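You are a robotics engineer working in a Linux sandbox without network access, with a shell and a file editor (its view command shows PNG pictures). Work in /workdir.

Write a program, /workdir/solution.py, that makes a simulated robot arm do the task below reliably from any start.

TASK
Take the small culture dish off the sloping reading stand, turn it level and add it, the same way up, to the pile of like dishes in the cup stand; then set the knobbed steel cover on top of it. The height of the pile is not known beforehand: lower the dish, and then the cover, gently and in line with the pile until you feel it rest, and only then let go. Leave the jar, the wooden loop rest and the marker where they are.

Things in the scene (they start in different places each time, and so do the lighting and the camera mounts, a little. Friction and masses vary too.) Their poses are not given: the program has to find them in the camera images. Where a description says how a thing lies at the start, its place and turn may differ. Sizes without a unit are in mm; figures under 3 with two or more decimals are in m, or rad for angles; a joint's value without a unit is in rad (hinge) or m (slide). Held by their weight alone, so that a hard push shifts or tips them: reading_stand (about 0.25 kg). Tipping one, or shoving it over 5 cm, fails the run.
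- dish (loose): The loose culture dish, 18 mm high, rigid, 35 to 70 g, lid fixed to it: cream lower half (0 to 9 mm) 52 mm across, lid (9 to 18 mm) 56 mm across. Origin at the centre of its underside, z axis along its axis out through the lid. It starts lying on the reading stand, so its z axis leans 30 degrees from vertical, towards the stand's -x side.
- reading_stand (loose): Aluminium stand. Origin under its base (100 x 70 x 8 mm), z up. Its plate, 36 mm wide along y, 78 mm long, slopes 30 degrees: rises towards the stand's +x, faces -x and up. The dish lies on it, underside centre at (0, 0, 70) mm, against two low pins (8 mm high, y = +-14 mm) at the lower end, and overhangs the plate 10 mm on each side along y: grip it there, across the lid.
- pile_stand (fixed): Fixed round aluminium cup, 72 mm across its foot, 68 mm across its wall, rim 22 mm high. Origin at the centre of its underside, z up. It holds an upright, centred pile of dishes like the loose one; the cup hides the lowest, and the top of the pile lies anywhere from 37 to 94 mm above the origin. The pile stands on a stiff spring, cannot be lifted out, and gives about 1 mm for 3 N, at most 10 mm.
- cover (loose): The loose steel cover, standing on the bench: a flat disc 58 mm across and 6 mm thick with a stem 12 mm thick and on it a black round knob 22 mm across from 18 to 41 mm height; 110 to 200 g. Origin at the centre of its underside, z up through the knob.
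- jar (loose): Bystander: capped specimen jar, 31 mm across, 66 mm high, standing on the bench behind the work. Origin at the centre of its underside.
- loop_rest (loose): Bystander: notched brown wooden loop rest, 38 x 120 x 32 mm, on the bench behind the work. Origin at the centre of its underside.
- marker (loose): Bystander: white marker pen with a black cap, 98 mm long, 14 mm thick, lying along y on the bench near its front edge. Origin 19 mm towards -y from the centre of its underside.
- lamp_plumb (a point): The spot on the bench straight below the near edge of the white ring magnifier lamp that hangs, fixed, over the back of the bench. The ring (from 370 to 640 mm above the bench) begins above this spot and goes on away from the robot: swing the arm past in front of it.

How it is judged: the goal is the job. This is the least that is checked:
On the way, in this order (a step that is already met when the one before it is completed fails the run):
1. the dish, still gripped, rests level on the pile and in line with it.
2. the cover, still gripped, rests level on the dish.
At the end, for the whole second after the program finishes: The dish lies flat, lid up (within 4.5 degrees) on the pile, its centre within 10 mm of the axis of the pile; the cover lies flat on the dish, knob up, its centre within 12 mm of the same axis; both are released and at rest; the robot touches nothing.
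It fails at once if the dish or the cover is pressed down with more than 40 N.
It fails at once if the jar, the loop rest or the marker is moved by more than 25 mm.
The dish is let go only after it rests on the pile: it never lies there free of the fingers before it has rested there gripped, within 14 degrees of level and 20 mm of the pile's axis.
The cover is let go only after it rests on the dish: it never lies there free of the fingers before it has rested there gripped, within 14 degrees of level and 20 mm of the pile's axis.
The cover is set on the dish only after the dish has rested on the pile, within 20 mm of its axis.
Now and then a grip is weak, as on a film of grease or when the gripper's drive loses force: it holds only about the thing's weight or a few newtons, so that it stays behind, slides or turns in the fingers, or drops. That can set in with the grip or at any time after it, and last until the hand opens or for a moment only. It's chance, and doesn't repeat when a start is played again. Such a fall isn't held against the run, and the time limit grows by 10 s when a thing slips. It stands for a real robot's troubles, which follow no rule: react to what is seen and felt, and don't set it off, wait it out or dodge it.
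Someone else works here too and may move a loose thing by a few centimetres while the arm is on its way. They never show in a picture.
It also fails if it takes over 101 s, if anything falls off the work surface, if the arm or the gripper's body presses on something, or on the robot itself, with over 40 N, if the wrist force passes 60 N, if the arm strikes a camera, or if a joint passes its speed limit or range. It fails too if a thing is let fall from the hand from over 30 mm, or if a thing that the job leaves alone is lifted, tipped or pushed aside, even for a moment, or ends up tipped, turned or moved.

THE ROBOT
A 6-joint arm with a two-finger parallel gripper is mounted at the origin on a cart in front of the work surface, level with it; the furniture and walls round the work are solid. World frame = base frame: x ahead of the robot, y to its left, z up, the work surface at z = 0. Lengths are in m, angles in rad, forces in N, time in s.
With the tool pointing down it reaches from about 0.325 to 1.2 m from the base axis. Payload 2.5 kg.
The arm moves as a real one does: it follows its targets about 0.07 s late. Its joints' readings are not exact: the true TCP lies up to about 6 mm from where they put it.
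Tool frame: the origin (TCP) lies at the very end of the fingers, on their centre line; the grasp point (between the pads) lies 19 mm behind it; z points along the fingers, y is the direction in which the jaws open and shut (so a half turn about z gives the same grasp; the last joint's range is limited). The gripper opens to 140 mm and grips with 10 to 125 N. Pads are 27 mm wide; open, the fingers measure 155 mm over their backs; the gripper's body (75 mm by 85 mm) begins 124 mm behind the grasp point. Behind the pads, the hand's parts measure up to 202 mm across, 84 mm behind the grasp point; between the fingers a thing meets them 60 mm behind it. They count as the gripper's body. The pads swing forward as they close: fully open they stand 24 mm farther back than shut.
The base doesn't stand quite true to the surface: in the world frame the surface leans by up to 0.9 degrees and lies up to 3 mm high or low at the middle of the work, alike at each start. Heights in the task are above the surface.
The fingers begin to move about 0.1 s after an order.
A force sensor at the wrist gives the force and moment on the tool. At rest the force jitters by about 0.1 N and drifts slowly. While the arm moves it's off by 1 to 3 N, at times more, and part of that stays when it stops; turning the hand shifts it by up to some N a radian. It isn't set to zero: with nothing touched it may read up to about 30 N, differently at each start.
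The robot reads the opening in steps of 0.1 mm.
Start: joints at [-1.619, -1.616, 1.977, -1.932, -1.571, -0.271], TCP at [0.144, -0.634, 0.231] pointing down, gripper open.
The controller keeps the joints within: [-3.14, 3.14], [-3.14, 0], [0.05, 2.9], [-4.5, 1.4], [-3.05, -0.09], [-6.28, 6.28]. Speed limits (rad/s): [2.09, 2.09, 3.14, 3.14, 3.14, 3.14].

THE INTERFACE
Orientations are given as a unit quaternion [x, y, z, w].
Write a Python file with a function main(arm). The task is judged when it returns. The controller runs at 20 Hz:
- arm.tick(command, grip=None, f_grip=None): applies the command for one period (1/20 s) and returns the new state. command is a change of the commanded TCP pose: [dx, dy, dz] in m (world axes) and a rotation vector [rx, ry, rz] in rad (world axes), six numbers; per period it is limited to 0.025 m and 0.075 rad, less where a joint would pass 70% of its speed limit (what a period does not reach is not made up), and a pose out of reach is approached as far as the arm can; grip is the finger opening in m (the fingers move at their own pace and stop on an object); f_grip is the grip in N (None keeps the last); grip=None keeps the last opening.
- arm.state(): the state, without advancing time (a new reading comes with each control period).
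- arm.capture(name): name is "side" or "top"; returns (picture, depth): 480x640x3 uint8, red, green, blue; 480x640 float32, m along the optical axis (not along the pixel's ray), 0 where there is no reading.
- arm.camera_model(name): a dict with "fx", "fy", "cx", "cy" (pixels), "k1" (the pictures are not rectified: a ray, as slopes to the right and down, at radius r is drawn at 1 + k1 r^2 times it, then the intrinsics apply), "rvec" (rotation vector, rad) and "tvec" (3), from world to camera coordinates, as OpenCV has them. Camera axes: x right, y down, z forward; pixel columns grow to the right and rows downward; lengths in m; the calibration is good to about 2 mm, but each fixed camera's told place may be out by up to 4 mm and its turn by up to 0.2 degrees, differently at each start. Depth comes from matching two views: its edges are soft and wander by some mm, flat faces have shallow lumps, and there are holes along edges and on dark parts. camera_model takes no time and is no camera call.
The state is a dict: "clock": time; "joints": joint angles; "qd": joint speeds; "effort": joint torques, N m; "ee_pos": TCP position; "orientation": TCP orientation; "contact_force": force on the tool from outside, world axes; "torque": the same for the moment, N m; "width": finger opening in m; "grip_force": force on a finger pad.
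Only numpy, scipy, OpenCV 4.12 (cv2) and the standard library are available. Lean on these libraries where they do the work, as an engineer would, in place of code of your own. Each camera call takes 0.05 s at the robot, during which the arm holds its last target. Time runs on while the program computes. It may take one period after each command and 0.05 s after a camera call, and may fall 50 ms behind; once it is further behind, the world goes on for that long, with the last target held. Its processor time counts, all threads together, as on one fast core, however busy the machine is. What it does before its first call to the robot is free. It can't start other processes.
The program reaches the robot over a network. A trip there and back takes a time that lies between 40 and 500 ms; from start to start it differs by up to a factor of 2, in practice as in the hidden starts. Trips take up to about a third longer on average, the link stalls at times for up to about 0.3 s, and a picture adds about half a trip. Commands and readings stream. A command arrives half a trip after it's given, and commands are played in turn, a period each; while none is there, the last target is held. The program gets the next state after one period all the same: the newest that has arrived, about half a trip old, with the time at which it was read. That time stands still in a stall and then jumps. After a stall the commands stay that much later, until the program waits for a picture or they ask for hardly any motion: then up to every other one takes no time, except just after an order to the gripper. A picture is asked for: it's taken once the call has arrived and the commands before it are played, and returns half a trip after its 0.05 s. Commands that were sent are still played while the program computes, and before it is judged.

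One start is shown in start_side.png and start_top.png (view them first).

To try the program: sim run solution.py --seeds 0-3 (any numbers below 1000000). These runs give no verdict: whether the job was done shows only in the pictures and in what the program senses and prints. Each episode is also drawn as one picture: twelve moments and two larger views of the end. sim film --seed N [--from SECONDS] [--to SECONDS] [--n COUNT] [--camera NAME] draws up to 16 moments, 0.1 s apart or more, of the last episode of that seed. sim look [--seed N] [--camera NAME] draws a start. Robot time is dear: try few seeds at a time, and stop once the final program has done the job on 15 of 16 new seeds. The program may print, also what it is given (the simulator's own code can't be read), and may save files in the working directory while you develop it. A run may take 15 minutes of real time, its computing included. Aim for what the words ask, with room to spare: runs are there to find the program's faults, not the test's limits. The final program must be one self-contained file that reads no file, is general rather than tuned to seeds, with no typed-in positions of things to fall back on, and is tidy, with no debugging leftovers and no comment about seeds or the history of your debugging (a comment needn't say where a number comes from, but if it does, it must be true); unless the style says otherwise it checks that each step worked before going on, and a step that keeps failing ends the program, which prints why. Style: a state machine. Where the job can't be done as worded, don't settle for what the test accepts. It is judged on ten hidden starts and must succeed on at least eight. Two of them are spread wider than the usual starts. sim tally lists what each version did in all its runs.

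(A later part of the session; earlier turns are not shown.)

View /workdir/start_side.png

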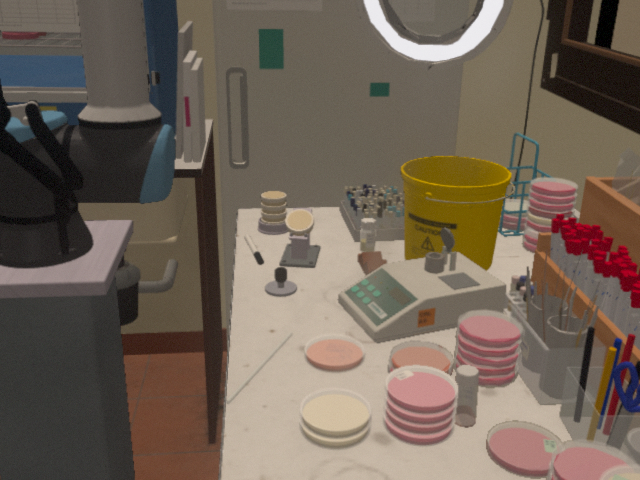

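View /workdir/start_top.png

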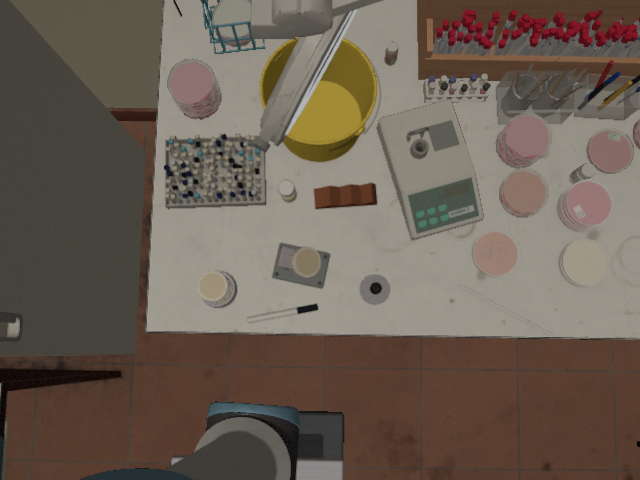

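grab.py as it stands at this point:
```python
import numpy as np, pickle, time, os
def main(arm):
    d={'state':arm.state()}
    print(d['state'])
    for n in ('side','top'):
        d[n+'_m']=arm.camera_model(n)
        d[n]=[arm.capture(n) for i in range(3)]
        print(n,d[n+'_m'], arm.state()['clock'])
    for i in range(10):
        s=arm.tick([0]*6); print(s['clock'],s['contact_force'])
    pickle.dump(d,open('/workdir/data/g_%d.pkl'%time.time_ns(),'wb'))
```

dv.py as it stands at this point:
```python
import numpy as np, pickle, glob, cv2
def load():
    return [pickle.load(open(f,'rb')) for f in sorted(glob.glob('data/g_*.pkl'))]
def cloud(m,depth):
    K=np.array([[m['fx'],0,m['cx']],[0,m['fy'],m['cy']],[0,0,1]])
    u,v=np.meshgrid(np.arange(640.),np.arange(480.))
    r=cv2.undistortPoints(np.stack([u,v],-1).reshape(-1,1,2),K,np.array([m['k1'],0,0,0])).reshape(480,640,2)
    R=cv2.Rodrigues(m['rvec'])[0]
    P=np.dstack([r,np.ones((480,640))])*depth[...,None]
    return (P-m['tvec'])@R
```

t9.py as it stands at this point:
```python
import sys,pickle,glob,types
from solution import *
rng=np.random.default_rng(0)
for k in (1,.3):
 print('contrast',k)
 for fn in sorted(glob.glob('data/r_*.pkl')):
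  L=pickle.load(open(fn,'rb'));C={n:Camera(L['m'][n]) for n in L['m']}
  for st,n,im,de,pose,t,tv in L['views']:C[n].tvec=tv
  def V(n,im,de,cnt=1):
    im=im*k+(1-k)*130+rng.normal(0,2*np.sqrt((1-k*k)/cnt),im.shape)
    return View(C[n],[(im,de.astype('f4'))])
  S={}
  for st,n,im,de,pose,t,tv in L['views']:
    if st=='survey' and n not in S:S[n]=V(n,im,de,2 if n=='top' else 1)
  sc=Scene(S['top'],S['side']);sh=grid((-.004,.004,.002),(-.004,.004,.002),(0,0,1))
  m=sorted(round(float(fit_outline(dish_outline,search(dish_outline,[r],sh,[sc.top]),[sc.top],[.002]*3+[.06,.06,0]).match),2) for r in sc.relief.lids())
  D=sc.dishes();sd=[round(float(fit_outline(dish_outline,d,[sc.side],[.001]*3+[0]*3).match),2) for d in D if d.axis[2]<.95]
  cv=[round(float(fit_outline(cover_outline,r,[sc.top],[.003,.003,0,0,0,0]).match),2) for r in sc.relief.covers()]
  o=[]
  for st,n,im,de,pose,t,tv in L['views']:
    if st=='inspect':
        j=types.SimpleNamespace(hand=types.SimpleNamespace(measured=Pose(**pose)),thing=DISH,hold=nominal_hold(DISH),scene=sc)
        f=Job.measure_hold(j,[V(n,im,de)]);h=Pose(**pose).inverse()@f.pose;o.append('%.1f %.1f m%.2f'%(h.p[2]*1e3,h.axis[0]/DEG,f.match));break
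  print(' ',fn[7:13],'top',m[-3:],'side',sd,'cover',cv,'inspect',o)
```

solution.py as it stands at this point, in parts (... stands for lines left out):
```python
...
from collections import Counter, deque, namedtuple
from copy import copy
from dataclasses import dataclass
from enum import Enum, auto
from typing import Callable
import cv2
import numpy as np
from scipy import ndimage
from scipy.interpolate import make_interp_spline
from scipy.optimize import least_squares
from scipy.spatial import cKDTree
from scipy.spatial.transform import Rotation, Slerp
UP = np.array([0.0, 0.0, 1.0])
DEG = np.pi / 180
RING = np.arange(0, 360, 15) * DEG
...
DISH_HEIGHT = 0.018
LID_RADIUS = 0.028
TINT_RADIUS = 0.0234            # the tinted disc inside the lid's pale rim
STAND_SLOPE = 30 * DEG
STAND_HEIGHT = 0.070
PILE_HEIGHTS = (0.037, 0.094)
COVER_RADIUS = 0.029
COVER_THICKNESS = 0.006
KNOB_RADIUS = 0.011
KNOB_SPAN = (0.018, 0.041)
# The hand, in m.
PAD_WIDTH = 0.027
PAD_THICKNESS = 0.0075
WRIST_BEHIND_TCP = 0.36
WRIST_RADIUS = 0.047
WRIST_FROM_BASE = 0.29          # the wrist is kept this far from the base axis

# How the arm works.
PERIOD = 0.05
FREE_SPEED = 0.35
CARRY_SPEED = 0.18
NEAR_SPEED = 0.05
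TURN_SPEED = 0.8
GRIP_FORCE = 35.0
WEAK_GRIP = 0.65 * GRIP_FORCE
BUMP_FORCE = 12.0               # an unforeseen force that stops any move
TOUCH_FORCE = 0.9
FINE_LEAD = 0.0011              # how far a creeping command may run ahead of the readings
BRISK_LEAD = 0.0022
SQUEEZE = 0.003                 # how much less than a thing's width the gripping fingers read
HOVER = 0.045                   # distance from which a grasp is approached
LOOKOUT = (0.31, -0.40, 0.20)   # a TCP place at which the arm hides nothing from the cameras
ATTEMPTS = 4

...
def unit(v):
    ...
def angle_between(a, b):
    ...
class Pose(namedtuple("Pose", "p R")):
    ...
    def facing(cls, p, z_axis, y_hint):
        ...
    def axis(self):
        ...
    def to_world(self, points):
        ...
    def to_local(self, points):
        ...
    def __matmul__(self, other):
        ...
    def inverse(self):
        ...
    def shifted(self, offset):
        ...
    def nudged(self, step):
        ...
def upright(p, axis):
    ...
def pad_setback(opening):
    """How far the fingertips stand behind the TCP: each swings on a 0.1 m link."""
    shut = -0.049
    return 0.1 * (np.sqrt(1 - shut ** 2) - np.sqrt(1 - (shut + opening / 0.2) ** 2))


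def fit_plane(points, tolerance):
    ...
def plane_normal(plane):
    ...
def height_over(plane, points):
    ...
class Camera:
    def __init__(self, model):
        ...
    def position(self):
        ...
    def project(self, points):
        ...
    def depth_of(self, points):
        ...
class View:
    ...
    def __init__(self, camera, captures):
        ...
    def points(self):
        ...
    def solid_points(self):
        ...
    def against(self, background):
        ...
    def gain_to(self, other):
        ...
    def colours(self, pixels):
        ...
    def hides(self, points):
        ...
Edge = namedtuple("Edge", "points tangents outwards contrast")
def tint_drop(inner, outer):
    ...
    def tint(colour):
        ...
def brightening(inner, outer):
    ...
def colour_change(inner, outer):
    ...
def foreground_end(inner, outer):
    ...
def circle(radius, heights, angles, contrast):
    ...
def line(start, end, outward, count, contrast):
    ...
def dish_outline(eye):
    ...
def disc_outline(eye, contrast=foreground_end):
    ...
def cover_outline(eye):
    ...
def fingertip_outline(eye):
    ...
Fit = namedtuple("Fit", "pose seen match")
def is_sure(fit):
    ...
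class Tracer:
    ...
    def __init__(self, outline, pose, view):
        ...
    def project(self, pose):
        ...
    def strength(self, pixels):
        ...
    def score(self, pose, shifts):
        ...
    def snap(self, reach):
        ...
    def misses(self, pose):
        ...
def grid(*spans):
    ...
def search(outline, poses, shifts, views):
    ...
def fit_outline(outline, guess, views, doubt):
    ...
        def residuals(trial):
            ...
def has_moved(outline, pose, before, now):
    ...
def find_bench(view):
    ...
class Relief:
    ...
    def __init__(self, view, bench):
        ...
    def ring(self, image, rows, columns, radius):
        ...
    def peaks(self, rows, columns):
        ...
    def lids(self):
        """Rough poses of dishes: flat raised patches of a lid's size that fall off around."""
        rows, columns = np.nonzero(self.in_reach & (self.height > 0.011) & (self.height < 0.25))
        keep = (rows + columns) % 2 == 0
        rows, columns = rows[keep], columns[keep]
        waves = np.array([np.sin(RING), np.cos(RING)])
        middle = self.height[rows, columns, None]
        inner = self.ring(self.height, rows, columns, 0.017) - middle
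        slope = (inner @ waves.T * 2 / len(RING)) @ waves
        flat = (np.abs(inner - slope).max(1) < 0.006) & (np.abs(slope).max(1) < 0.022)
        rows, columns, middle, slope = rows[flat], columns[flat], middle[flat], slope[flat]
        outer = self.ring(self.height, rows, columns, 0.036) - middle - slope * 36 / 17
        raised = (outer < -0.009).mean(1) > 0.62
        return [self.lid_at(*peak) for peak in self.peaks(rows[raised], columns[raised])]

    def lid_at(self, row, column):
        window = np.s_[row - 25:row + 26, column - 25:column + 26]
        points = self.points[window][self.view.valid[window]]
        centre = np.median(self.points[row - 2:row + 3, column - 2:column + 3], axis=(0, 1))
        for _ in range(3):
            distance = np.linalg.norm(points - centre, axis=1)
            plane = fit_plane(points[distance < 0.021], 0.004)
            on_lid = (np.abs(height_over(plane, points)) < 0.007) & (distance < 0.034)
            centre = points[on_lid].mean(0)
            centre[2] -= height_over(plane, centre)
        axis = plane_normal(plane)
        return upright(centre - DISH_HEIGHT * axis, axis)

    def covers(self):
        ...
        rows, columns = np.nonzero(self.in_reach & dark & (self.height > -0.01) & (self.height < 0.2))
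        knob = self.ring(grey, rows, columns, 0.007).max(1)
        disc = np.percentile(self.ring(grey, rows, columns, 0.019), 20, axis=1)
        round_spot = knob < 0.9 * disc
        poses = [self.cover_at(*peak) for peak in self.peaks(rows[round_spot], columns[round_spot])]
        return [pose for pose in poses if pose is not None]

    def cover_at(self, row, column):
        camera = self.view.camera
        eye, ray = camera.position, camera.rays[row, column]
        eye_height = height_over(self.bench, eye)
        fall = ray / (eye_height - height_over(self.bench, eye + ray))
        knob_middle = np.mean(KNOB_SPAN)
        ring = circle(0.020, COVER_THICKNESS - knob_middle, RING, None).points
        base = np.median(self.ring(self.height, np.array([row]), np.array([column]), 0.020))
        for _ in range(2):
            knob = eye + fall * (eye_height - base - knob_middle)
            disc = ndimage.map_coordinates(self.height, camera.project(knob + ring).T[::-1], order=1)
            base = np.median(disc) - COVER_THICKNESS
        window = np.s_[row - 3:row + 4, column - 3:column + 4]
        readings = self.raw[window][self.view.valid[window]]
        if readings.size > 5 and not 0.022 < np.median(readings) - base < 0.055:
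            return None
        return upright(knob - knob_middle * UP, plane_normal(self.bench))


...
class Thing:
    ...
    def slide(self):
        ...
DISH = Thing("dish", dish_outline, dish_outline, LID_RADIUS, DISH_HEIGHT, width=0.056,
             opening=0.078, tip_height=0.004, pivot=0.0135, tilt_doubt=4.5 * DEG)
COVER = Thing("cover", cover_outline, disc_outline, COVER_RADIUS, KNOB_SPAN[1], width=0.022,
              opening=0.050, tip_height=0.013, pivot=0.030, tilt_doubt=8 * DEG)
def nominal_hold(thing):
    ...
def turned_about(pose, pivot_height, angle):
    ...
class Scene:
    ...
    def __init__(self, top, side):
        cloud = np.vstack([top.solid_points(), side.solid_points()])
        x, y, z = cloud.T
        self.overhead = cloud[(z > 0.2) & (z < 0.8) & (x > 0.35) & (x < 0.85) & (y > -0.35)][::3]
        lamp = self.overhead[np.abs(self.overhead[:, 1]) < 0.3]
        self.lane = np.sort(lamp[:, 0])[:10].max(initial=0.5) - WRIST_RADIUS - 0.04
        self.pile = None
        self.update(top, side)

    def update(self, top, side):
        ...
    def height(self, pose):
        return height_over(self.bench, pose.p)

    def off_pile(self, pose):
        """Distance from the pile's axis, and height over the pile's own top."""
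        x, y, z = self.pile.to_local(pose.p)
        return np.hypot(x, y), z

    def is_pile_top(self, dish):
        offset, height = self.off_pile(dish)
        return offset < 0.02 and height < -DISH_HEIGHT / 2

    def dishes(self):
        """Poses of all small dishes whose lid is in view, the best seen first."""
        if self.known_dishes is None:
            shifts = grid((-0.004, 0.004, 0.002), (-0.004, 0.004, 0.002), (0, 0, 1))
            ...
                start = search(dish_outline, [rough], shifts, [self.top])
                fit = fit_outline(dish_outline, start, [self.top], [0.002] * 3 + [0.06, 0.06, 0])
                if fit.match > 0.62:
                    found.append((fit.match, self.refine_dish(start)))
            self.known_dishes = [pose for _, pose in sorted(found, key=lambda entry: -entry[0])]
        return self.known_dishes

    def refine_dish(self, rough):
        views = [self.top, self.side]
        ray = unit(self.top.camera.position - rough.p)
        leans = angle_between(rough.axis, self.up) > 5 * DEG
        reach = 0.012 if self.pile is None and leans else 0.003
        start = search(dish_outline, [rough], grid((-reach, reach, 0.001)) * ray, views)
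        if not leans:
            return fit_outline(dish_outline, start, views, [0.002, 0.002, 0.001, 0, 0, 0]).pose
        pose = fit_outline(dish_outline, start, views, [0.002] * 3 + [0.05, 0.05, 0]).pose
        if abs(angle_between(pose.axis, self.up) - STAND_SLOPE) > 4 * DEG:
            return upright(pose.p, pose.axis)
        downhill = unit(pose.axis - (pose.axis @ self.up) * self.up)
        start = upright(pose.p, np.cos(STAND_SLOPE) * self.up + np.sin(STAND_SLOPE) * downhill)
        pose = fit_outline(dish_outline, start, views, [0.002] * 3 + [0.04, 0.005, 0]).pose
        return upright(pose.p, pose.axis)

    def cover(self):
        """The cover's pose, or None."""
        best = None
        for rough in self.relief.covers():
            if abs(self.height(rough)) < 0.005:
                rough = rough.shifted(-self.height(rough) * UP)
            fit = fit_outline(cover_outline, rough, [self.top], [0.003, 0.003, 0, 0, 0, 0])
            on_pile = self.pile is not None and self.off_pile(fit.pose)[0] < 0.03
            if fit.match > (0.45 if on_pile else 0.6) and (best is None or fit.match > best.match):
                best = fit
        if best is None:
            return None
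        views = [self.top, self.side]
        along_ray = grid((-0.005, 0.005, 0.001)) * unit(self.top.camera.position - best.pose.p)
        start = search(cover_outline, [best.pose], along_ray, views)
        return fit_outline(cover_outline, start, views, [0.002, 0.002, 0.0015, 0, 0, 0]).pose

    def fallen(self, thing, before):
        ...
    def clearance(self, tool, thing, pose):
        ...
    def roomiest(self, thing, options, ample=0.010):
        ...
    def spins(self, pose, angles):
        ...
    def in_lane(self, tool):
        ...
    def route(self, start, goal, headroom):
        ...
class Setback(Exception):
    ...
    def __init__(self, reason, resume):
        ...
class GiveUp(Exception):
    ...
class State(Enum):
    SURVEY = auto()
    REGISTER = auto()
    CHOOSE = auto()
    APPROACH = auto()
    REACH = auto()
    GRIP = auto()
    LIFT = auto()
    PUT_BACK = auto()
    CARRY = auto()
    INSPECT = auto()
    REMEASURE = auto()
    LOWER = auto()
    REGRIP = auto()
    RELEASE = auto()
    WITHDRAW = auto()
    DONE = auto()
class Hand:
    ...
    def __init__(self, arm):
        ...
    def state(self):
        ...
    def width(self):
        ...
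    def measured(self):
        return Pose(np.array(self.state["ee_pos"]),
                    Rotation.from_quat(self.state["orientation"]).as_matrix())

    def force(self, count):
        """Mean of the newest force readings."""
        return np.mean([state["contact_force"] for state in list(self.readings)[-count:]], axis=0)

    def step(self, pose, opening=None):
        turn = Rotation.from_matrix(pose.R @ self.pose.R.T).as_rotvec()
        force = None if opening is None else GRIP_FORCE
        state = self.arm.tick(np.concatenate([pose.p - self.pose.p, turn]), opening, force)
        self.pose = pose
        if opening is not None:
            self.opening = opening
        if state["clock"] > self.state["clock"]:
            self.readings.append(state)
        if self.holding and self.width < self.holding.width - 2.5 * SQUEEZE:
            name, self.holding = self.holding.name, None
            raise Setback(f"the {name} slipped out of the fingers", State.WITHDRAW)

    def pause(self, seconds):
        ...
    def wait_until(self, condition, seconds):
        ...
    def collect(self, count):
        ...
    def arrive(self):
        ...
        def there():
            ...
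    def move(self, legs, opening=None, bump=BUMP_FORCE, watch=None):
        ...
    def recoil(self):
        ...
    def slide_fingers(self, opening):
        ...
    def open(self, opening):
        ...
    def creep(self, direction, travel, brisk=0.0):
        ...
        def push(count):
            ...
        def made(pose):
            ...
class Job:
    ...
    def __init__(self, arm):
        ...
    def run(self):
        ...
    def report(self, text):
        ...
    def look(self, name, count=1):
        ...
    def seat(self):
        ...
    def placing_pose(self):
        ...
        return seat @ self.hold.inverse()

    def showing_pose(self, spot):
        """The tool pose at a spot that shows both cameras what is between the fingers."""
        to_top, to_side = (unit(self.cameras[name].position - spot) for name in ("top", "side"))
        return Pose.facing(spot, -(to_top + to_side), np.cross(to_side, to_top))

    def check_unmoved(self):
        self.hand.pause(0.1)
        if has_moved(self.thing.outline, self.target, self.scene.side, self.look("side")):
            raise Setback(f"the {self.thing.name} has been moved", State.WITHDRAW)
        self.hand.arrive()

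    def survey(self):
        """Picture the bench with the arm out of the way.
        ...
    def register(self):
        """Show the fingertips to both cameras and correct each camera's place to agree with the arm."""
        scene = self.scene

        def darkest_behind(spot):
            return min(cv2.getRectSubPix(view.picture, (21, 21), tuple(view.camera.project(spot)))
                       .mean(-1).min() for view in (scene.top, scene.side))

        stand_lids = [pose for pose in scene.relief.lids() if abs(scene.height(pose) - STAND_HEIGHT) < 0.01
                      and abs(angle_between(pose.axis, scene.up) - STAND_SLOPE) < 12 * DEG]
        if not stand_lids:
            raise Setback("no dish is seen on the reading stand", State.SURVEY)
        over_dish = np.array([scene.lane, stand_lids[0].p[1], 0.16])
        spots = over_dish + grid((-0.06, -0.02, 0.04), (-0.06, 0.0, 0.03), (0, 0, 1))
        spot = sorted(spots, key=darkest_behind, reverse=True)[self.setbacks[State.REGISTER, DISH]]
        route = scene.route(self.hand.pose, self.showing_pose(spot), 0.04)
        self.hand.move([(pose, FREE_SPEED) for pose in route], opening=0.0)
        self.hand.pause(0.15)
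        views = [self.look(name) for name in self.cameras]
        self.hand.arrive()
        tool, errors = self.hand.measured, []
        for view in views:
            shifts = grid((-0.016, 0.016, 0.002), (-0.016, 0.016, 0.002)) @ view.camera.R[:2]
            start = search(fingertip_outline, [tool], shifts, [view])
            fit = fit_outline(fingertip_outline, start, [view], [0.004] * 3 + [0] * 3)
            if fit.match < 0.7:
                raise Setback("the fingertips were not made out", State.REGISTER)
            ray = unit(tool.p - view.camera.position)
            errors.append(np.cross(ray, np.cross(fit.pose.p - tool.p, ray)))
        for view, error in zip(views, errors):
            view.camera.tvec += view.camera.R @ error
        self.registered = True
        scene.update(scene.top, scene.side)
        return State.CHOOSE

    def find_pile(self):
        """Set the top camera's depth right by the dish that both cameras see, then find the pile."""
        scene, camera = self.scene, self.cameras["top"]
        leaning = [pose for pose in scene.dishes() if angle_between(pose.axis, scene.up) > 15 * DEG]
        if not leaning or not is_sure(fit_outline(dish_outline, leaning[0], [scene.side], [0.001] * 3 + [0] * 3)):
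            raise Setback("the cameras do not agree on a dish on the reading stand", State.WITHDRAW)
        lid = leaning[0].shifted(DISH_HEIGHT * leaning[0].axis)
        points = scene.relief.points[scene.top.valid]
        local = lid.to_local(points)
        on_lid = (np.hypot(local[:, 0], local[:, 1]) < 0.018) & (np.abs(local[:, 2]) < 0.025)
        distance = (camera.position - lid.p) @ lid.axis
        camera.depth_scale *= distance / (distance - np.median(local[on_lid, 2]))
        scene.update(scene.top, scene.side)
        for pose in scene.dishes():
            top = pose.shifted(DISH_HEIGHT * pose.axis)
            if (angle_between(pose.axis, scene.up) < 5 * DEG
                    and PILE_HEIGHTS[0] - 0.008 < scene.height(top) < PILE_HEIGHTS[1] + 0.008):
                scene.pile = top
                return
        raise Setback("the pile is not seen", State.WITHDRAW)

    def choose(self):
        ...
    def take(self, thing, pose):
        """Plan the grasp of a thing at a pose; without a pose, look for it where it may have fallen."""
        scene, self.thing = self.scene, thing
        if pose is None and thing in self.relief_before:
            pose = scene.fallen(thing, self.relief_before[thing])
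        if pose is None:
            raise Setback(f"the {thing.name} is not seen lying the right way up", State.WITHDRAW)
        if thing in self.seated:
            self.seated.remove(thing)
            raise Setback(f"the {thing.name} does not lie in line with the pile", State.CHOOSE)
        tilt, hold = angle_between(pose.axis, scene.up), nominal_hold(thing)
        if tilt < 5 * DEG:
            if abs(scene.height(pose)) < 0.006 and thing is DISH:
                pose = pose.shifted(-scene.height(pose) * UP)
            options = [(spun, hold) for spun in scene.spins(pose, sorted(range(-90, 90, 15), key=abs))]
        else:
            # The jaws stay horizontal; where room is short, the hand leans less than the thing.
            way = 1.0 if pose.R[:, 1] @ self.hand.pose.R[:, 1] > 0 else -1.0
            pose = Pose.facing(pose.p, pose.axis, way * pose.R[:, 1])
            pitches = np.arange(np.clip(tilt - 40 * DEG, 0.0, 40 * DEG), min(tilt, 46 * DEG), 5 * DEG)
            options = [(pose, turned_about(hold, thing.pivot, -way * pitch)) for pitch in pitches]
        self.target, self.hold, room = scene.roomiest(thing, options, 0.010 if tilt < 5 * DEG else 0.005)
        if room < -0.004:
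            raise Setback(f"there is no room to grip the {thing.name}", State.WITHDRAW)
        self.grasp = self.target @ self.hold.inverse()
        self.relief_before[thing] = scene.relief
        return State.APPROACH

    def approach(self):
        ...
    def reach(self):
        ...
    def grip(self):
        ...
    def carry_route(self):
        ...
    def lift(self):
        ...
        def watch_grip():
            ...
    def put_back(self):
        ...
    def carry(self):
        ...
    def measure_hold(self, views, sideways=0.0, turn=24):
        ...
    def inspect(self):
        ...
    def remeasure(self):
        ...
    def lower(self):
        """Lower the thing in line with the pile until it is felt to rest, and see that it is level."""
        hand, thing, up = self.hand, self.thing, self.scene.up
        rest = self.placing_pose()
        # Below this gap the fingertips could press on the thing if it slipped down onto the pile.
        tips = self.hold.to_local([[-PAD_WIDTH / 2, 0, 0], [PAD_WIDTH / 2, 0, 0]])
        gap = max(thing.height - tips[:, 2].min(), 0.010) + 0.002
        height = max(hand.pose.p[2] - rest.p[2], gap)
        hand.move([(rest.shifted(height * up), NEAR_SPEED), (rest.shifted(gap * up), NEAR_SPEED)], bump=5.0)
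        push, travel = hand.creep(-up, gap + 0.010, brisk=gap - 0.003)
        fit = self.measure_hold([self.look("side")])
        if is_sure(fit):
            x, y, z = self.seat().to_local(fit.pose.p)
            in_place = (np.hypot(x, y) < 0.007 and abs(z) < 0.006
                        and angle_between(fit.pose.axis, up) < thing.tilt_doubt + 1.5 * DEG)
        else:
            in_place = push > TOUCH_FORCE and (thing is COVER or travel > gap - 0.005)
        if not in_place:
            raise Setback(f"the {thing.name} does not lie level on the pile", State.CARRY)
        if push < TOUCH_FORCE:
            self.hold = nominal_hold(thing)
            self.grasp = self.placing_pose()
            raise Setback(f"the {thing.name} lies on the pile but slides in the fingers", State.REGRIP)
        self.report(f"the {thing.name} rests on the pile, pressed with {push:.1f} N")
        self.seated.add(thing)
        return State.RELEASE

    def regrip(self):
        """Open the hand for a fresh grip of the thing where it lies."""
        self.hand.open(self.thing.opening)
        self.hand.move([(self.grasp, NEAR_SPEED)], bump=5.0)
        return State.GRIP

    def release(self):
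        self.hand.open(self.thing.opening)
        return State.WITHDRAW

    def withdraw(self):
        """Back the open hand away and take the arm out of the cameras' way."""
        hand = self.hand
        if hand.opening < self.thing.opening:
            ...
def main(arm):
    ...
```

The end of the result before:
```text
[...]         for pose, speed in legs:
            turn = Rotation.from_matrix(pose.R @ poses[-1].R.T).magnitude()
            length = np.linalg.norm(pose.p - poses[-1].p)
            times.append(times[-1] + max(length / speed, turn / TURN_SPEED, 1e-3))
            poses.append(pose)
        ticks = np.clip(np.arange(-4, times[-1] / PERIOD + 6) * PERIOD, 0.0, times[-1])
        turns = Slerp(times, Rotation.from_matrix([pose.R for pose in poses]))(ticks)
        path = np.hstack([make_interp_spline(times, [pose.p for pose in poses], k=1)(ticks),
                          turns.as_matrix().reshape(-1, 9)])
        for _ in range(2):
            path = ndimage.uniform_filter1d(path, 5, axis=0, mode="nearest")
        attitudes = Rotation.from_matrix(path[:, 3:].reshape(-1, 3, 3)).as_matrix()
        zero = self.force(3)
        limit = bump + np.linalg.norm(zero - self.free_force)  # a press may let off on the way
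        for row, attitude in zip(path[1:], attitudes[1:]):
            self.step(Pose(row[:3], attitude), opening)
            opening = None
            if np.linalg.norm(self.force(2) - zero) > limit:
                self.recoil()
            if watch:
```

```bash
cd /workdir; python3 - <<'E'
s=open('solution.py').read()
def rep(a,b):
    global s
    assert s.count(a)==1,(s.count(a),a)
    s=s.replace(a,b)
def between(a,b,new):
    global s
    i=s.index(a);j=s.index(b,i);s=s[:i]+new+s[j:]
rep('''        self.lane = np.sort(lamp[:, 0])[:10].max(initial=0.5) - WRIST_RADIUS - 0.04
''','''        if len(lamp) < 100:
            raise Setback("the lamp is not seen", State.SURVEY)
        self.lane = np.sort(lamp[:, 0])[10] - WRIST_RADIUS - 0.04  # the greatest x for a passing wrist
''')
rep('''        return [self.lid_at(*peak) for peak in self.peaks(rows[raised], columns[raised])]
''','''        poses = [self.lid_at(*peak) for peak in self.peaks(rows[raised], columns[raised])]
        return [pose for pose in poses if pose is not None]
''')
rep('''            plane = fit_plane(points[distance < 0.021], 0.004)
''','''            if np.sum(distance < 0.021) < 50:
                return None
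            plane = fit_plane(points[distance < 0.021], 0.004)
''')
rep('''        if readings.size > 5 and not 0.022 < np.median(readings) - base < 0.055:
            return None
''','''        has_knob = readings.size < 6 or 0.022 < np.median(readings) - base < 0.055
        if not has_knob or np.median(np.abs(disc - np.median(disc))) > 0.004:
            return None
''')
between("        best = None\n        for rough in self.relief.covers():","        views = [self.top, self.side]\n        along_ray",'''        best, best_score = None, 0.65
        for rough in self.relief.covers():
            if abs(self.height(rough)) < 0.005:
                rough = rough.shifted(-self.height(rough) * UP)
            fit = fit_outline(cover_outline, rough, [self.top], [0.003, 0.003, 0, 0, 0, 0])
            # On the pile the rims below blur its outline.
            score = fit.match + (0.2 if self.off_pile(fit.pose)[0] < 0.03 else 0.0)
            if score > best_score:
                best, best_score = fit, score
        if best is None:
            return None
''')
open('solution.py','w').write(s)
E
cat > t10.py <<'E'
import sys,pickle,glob,types
from solution import *
np.set_printoptions(precision=0,suppress=True,linewidth=200)
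for fn in sorted(glob.glob('data/r_*.pkl')):
  L=pickle.load(open(fn,'rb'));C={n:Camera(L['m'][n]) for n in L['m']}
  for st,n,im,de,pose,t,tv in L['views']:C[n].tvec=tv
  S=[View(C[n],[(im,de.astype('f4'))]) for st,n,im,de,pose,t,tv in L['views'] if st=='survey']
  T=[v for v in S if v.camera is C['top']];B=[v for v in S if v.camera is C['side']]
  sc=Scene(T[0],B[0]);o=''
  for t,b in zip(T,B):
    sc.update(t,b);o+=' | '
    for r in sc.relief.covers():
      m=fit_outline(cover_outline,r,[sc.top],[.003,.003,0,0,0,0]).match
      if m>.35:o+='%s%.2f '%(r.p*1e3,m)
  print(fn[7:13],o)
E
python3 t10.py
```

```text
101587  | [ 460. -342.    5.]0.93  | [ 476. -350.    6.]0.90  | [502. -97.  85.]0.69  | [504. -97.  84.]0.70 
106913  | [ 536. -202.   -2.]0.92  | [ 536. -202.   -2.]0.92  | [ 536. -202.   -2.]0.92  | [ 482. -113.  103.]0.74  | [ 481. -113.  102.]0.71 
107954  | [ 467. -243.   -3.]0.93  | [ 467. -243.   -3.]0.93  | [ 584. -147.   75.]0.85 
108081  | [ 489. -267.    8.]0.90  | [ 470. -278.    8.]0.92  | [ 470. -278.    7.]0.93  |  |  |  |  | 
109036  | [ 444. -322.    3.]0.94  | [ 431. -299.    5.]0.95  | [ 431. -299.    6.]0.95  | [ 431. -299.    5.]0.93  | [541.  21.  84.]0.85 
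109800  | [ 456. -319.   -1.]0.94  | [ 456. -319.   -1.]0.94  | [ 456. -319.   -1.]0.95  | [ 456. -319.   -1.]0.94  | [448.  65.  83.]0.76 
114363  | [ 444. -293.    5.]0.89  | [ 453. -280.    5.]0.90  | [ 519. -167.   68.]0.77 
114766  | [ 477. -348.   -2.]0.90  | [ 477. -348.   -2.]0.89  | [ 477. -348.   -2.]0.90  | [506.  91.  78.]0.82 
120231  | [ 471. -266.    2.]0.90  | [ 471. -266.    1.]0.90  | [ 479. -128.   94.]0.77 
123738  | [ 473. -285.    3.]0.92  | [ 473. -285.    3.]0.93  | [ 497. -185.   90.]0.90 
134554  | [ 505. -271.    2.]0.93  | [ 505. -271.    2.]0.93  | [463.  54.  74.]0.79 
137477  | [ 432. -238.   -0.]1.00  | [ 432. -238.    0.]1.00  | [ 526. -149.   57.]0.80
```

```bash
cd /workdir; python3 - <<'E'
s=open('solution.py').read()
def rep(a,b):
    global s
    assert s.count(a)==1,(s.count(a),a)
    s=s.replace(a,b)
rep("    shut = -0.049\n","    shut = -0.049  # sine of the link's angle to the tool's axis\n")
rep('''        if not leaning or not is_sure(fit_outline(dish_outline, leaning[0], [scene.side], [0.001] * 3 + [0] * 3)):
''','''        doubt = [0.001] * 3 + [0] * 3
        if not leaning or not is_sure(fit_outline(dish_outline, leaning[0], [scene.side], doubt)):
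''')
rep('''        stand_lids = [pose for pose in scene.relief.lids() if abs(scene.height(pose) - STAND_HEIGHT) < 0.01
''','''        stand_lids = [pose for pose in scene.relief.lids()
                      if abs(scene.height(pose) - STAND_HEIGHT) < 0.01
''')
rep('''        self.target, self.hold, room = scene.roomiest(thing, options, 0.010 if tilt < 5 * DEG else 0.005)
''','''        ample = 0.010 if tilt < 5 * DEG else 0.005
        self.target, self.hold, room = scene.roomiest(thing, options, ample)
''')
rep('''        hand.move([(rest.shifted(height * up), NEAR_SPEED), (rest.shifted(gap * up), NEAR_SPEED)], bump=5.0)
''','''        hand.move([(rest.shifted(rise * up), NEAR_SPEED) for rise in (height, gap)], bump=NEAR_BUMP_FORCE)
''')
s=s.replace("bump=5.0","bump=NEAR_BUMP_FORCE")
rep("TOUCH_FORCE = 0.9\n","NEAR_BUMP_FORCE = 5.0           # the same for slow moves close to things\nTOUCH_FORCE = 0.9               # the force at which a lowered thing counts as resting\n")
rep('''    def release(self):
''','''    def release(self):
        """Let go; the next survey checks how the thing has come to lie."""
''')
rep('''    def refine_dish(self, rough):
''','''    def refine_dish(self, rough):
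        """Fit a dish to both pictures, as level, at the stand's slope or at any other tilt."""
''')
rep('''    def lid_at(self, row, column):
''','''    def lid_at(self, row, column):
        """The dish whose lid is the flat patch around a pixel, or None."""
''')
rep('''    def cover_at(self, row, column):
''','''    def cover_at(self, row, column):
        """The cover whose knob is at a pixel, or None if the heights do not bear one out."""
''')
rep('''    def check_unmoved(self):
''','''    def check_unmoved(self):
        """See from the side that the thing to be gripped still lies as it did at the survey."""
''')
rep('''    def step(self, pose, opening=None):
''','''    def step(self, pose, opening=None):
        """Command one period, and check that what is held is still between the fingers."""
''')
rep('''    def is_pile_top(self, dish):
''','''    def is_pile_top(self, dish):
        """Whether a dish is the uppermost of those that were on the pile at the start."""
''')
rep("# How the arm works.","# How the arm works, in m, s, rad and N.")
open('solution.py','w').write(s)
E
awk 'length>110' solution.py; python3 -m pyflakes solution.py 2>/dev/null; sim run solution.py --seeds 100-107
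```

```text
seed 100: ran (50.3 s, 1.32 s of it while the program computed)
  peaks (forces smoothed over 0.04 s; joint_speed as a share of its limit): {'wrist_N': 4.69, 'joint_speed': 0.38}
  printed:
     21.3 s  the dish rests on the pile, pressed with 3.1 N
     26.1 s  the dish lies on the pile, 2.7 mm off its axis
     43.9 s  the cover rests on the pile, pressed with 3.4 N
     48.6 s  done: the cover lies on the dish, 1.2 mm off the axis
seed 101: ran (48.5 s, 1.27 s of it while the program computed)
  peaks (forces smoothed over 0.04 s; joint_speed as a share of its limit): {'wrist_N': 5.96, 'joint_speed': 0.39}
  printed:
      9.3 s  LIFT: the grip on the dish has weakened
     20.6 s  the dish rests on the pile, pressed with 3.7 N
     25.2 s  the dish lies on the pile, 0.8 mm off its axis
     42.0 s  the cover rests on the pile, pressed with 3.8 N
     47.0 s  done: the cover lies on the dish, 2.0 mm off the axis
seed 102: ran (43.0 s, 1.23 s of it while the program computed)
  peaks (forces smoothed over 0.04 s; joint_speed as a share of its limit): {'wrist_N': 6.88, 'joint_speed': 0.35}; upsets: ['cover was moved 26 mm at 12.3 s']
  printed:
     17.9 s  the dish rests on the pile, pressed with 3.5 N
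     21.9 s  the dish lies on the pile, 1.5 mm off its axis
     37.1 s  the cover rests on the pile, pressed with 3.5 N
     41.5 s  done: the cover lies on the dish, 0.8 mm off the axis
seed 103: ran (47.19 s, 1.16 s of it while the program computed)
  peaks (forces smoothed over 0.04 s; joint_speed as a share of its limit): {'wrist_N': 6.01, 'joint_speed': 0.4}; upsets: ['cover was moved 18 mm at 2.8 s']
  printed:
     18.7 s  the dish rests on the pile, pressed with 3.1 N
     23.4 s  the dish lies on the pile, 0.4 mm off its axis
     40.4 s  the cover rests on the pile, pressed with 3.7 N
     45.7 s  done: the cover lies on the dish, 3.8 mm off the axis
seed 104: ran (55.5 s, 1.31 s of it while the program computed)
  peaks (forces smoothed over 0.04 s; joint_speed as a share of its limit): {'wrist_N': 5.12, 'joint_speed': 0.37}
  printed:
     11.1 s  LIFT: the grip on the dish has weakened
     24.8 s  the dish rests on the pile, pressed with 3.6 N
     29.6 s  the dish lies on the pile, 1.8 mm off its axis
     48.6 s  the cover rests on the pile, pressed with 3.3 N
     53.8 s  done: the cover lies on the dish, 1.9 mm off the axis
seed 105: ran (14.99 s, 1.9 s of it while the program computed)
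  peaks (forces smoothed over 0.04 s; joint_speed as a share of its limit): {'wrist_N': 1.76, 'joint_speed': 0.25}
  printed:
      4.5 s  CHOOSE: the pile is not seen
     10.3 s  CHOOSE: the pile is not seen
     10.3 s  CHOOSE: the pile is not seen
     10.3 s  CHOOSE: the pile is not seen
     10.3 s  stopped: CHOOSE keeps failing: the pile is not seen
seed 106: ran (49.97 s, 1.01 s of it while the program computed)
  peaks (forces smoothed over 0.04 s; joint_speed as a share of its limit): {'wrist_N': 6.1, 'joint_speed': 0.4}
  printed:
     19.6 s  the dish rests on the pile, pressed with 3.1 N
     24.5 s  the dish lies on the pile, 0.7 mm off its axis
     43.1 s  the cover rests on the pile, pressed with 3.3 N
     48.4 s  done: the cover lies on the dish, 2.8 mm off the axis
seed 107: ran (47.67 s, 1.27 s of it while the program computed)
  peaks (forces smoothed over 0.04 s; joint_speed as a share of its limit): {'wrist_N': 5.82, 'joint_speed': 0.35}
  printed:
     20.4 s  the dish rests on the pile, pressed with 3.1 N
     24.9 s  the dish lies on the pile, 2.0 mm off its axis
     41.3 s  the cover rests on the pile, pressed with 3.5 N
     46.1 s  done: the cover lies on the dish, 1.2 mm off the axis
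seed 100 drawn, picture: /workdir/pics/film_40_100.png
seed 101 drawn, picture: /workdir/pics/film_40_101.png
seed 102 drawn, picture: /workdir/pics/film_40_102.png
seed 103 drawn, picture: /workdir/pics/film_40_103.png
seed 104 drawn, picture: /workdir/pics/film_40_104.png
seed 105 drawn, picture: /workdir/pics/film_40_105.png
seed 106 drawn, picture: /workdir/pics/film_40_106.png
seed 107 drawn, picture: /workdir/pics/film_40_107.png
8 run
```

View /workdir/pics/film_40_105.png

```bash
cd /workdir; mkdir -p old; mv data/g_* old/; sim run grab.py --seeds 105-105 >/dev/null; cat > t11.py <<'E'
from dv import load
from solution import *
np.set_printoptions(precision=1,suppress=True,linewidth=200)
d=load()[0]
cams={n:Camera(d[n+'_m']) for n in('top','side')}
sc=Scene(View(cams['top'],d['top'][:2]),View(cams['side'],d['side'][:1]))
ims=[]
for r in sc.relief.lids():
    s=search(dish_outline,[upright(r.p,sc.up) if angle_between(r.axis,sc.up)<9*DEG else r],grid((-.004,.004,.002),(-.004,.004,.002),(0,0,1)),[sc.top])
    print(r.p*1e3,sc.height(r)*1e3,angle_between(r.axis,sc.up)/DEG,fit_outline(dish_outline,s,[sc.top],[.002]*3+[.06,.06,0]).match)
im=cv2.resize(sc.top.picture[160:360,130:450,::-1].astype('u1'),None,fx=4,fy=4,interpolation=cv2.INTER_CUBIC)
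h=cv2.applyColorMap(np.clip((sc.relief.height+.01)/.12*255,0,255).astype('u1'),cv2.COLORMAP_TURBO);h[~sc.top.valid]=0
cv2.imwrite('a.png',np.vstack([im,cv2.resize(h[160:360,130:450],None,fx=4,fy=4,interpolation=cv2.INTER_NEAREST)]))
E
python3 t11.py
```

View /workdir/a.png

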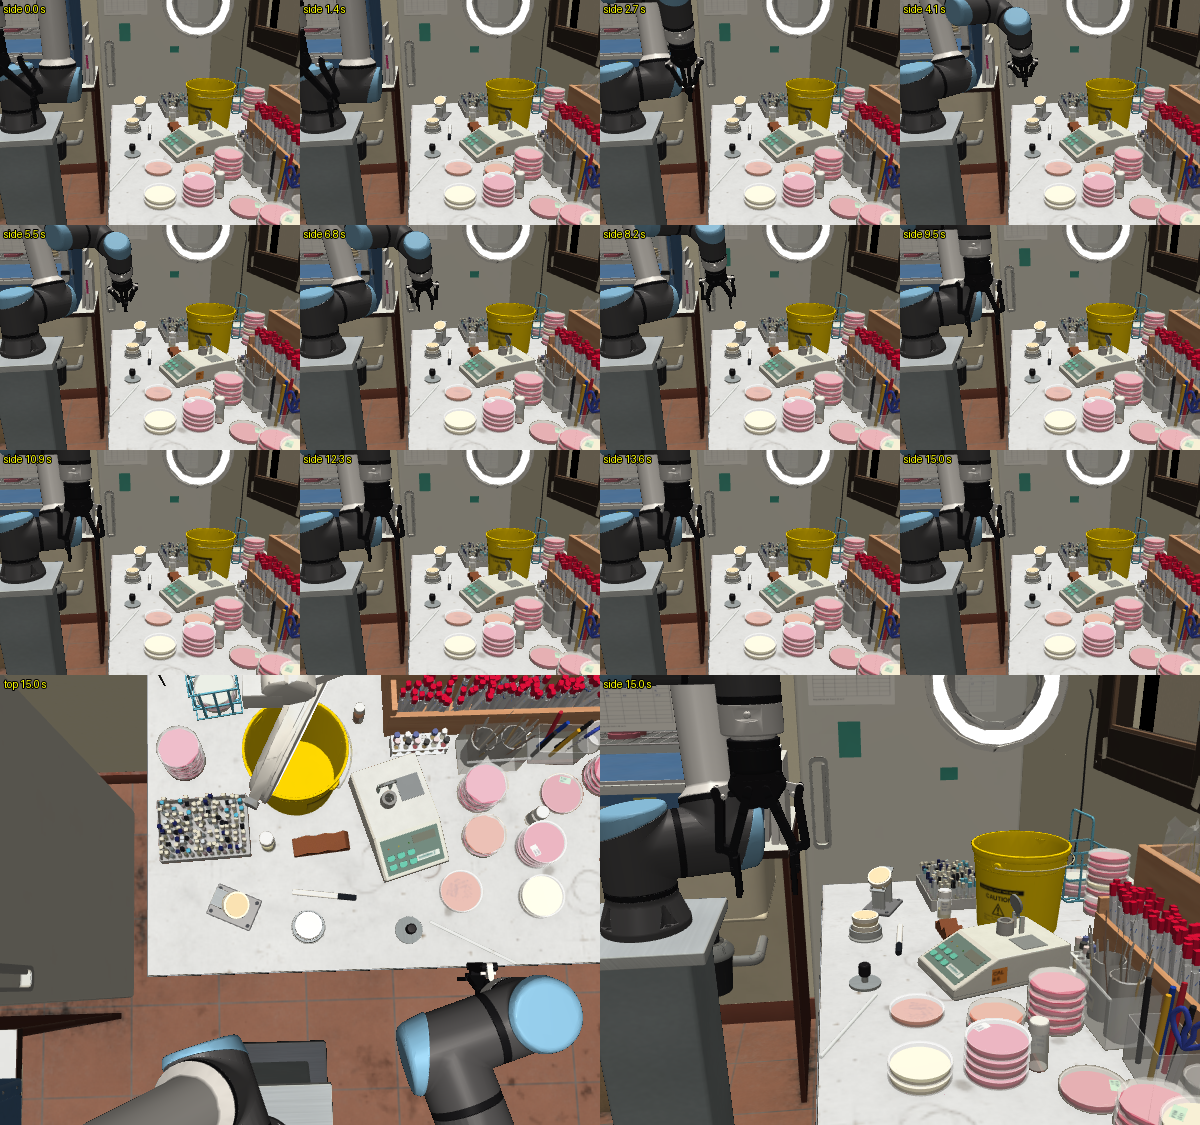

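```text
[ 685.4 -360.7   44.7] 48.54933584797481 13.137453133772963 0.041666666666666664
[ 519.6 -594.     5.2] 11.809179743399536 1.327941177113747 0.16666666666666666
[524.7  37.7  72.7] 71.56773193787834 31.355577365360336 1.0
[ 477.4 -114.7   31.2] 31.864963572343253 2.950115263157521 0.0
```

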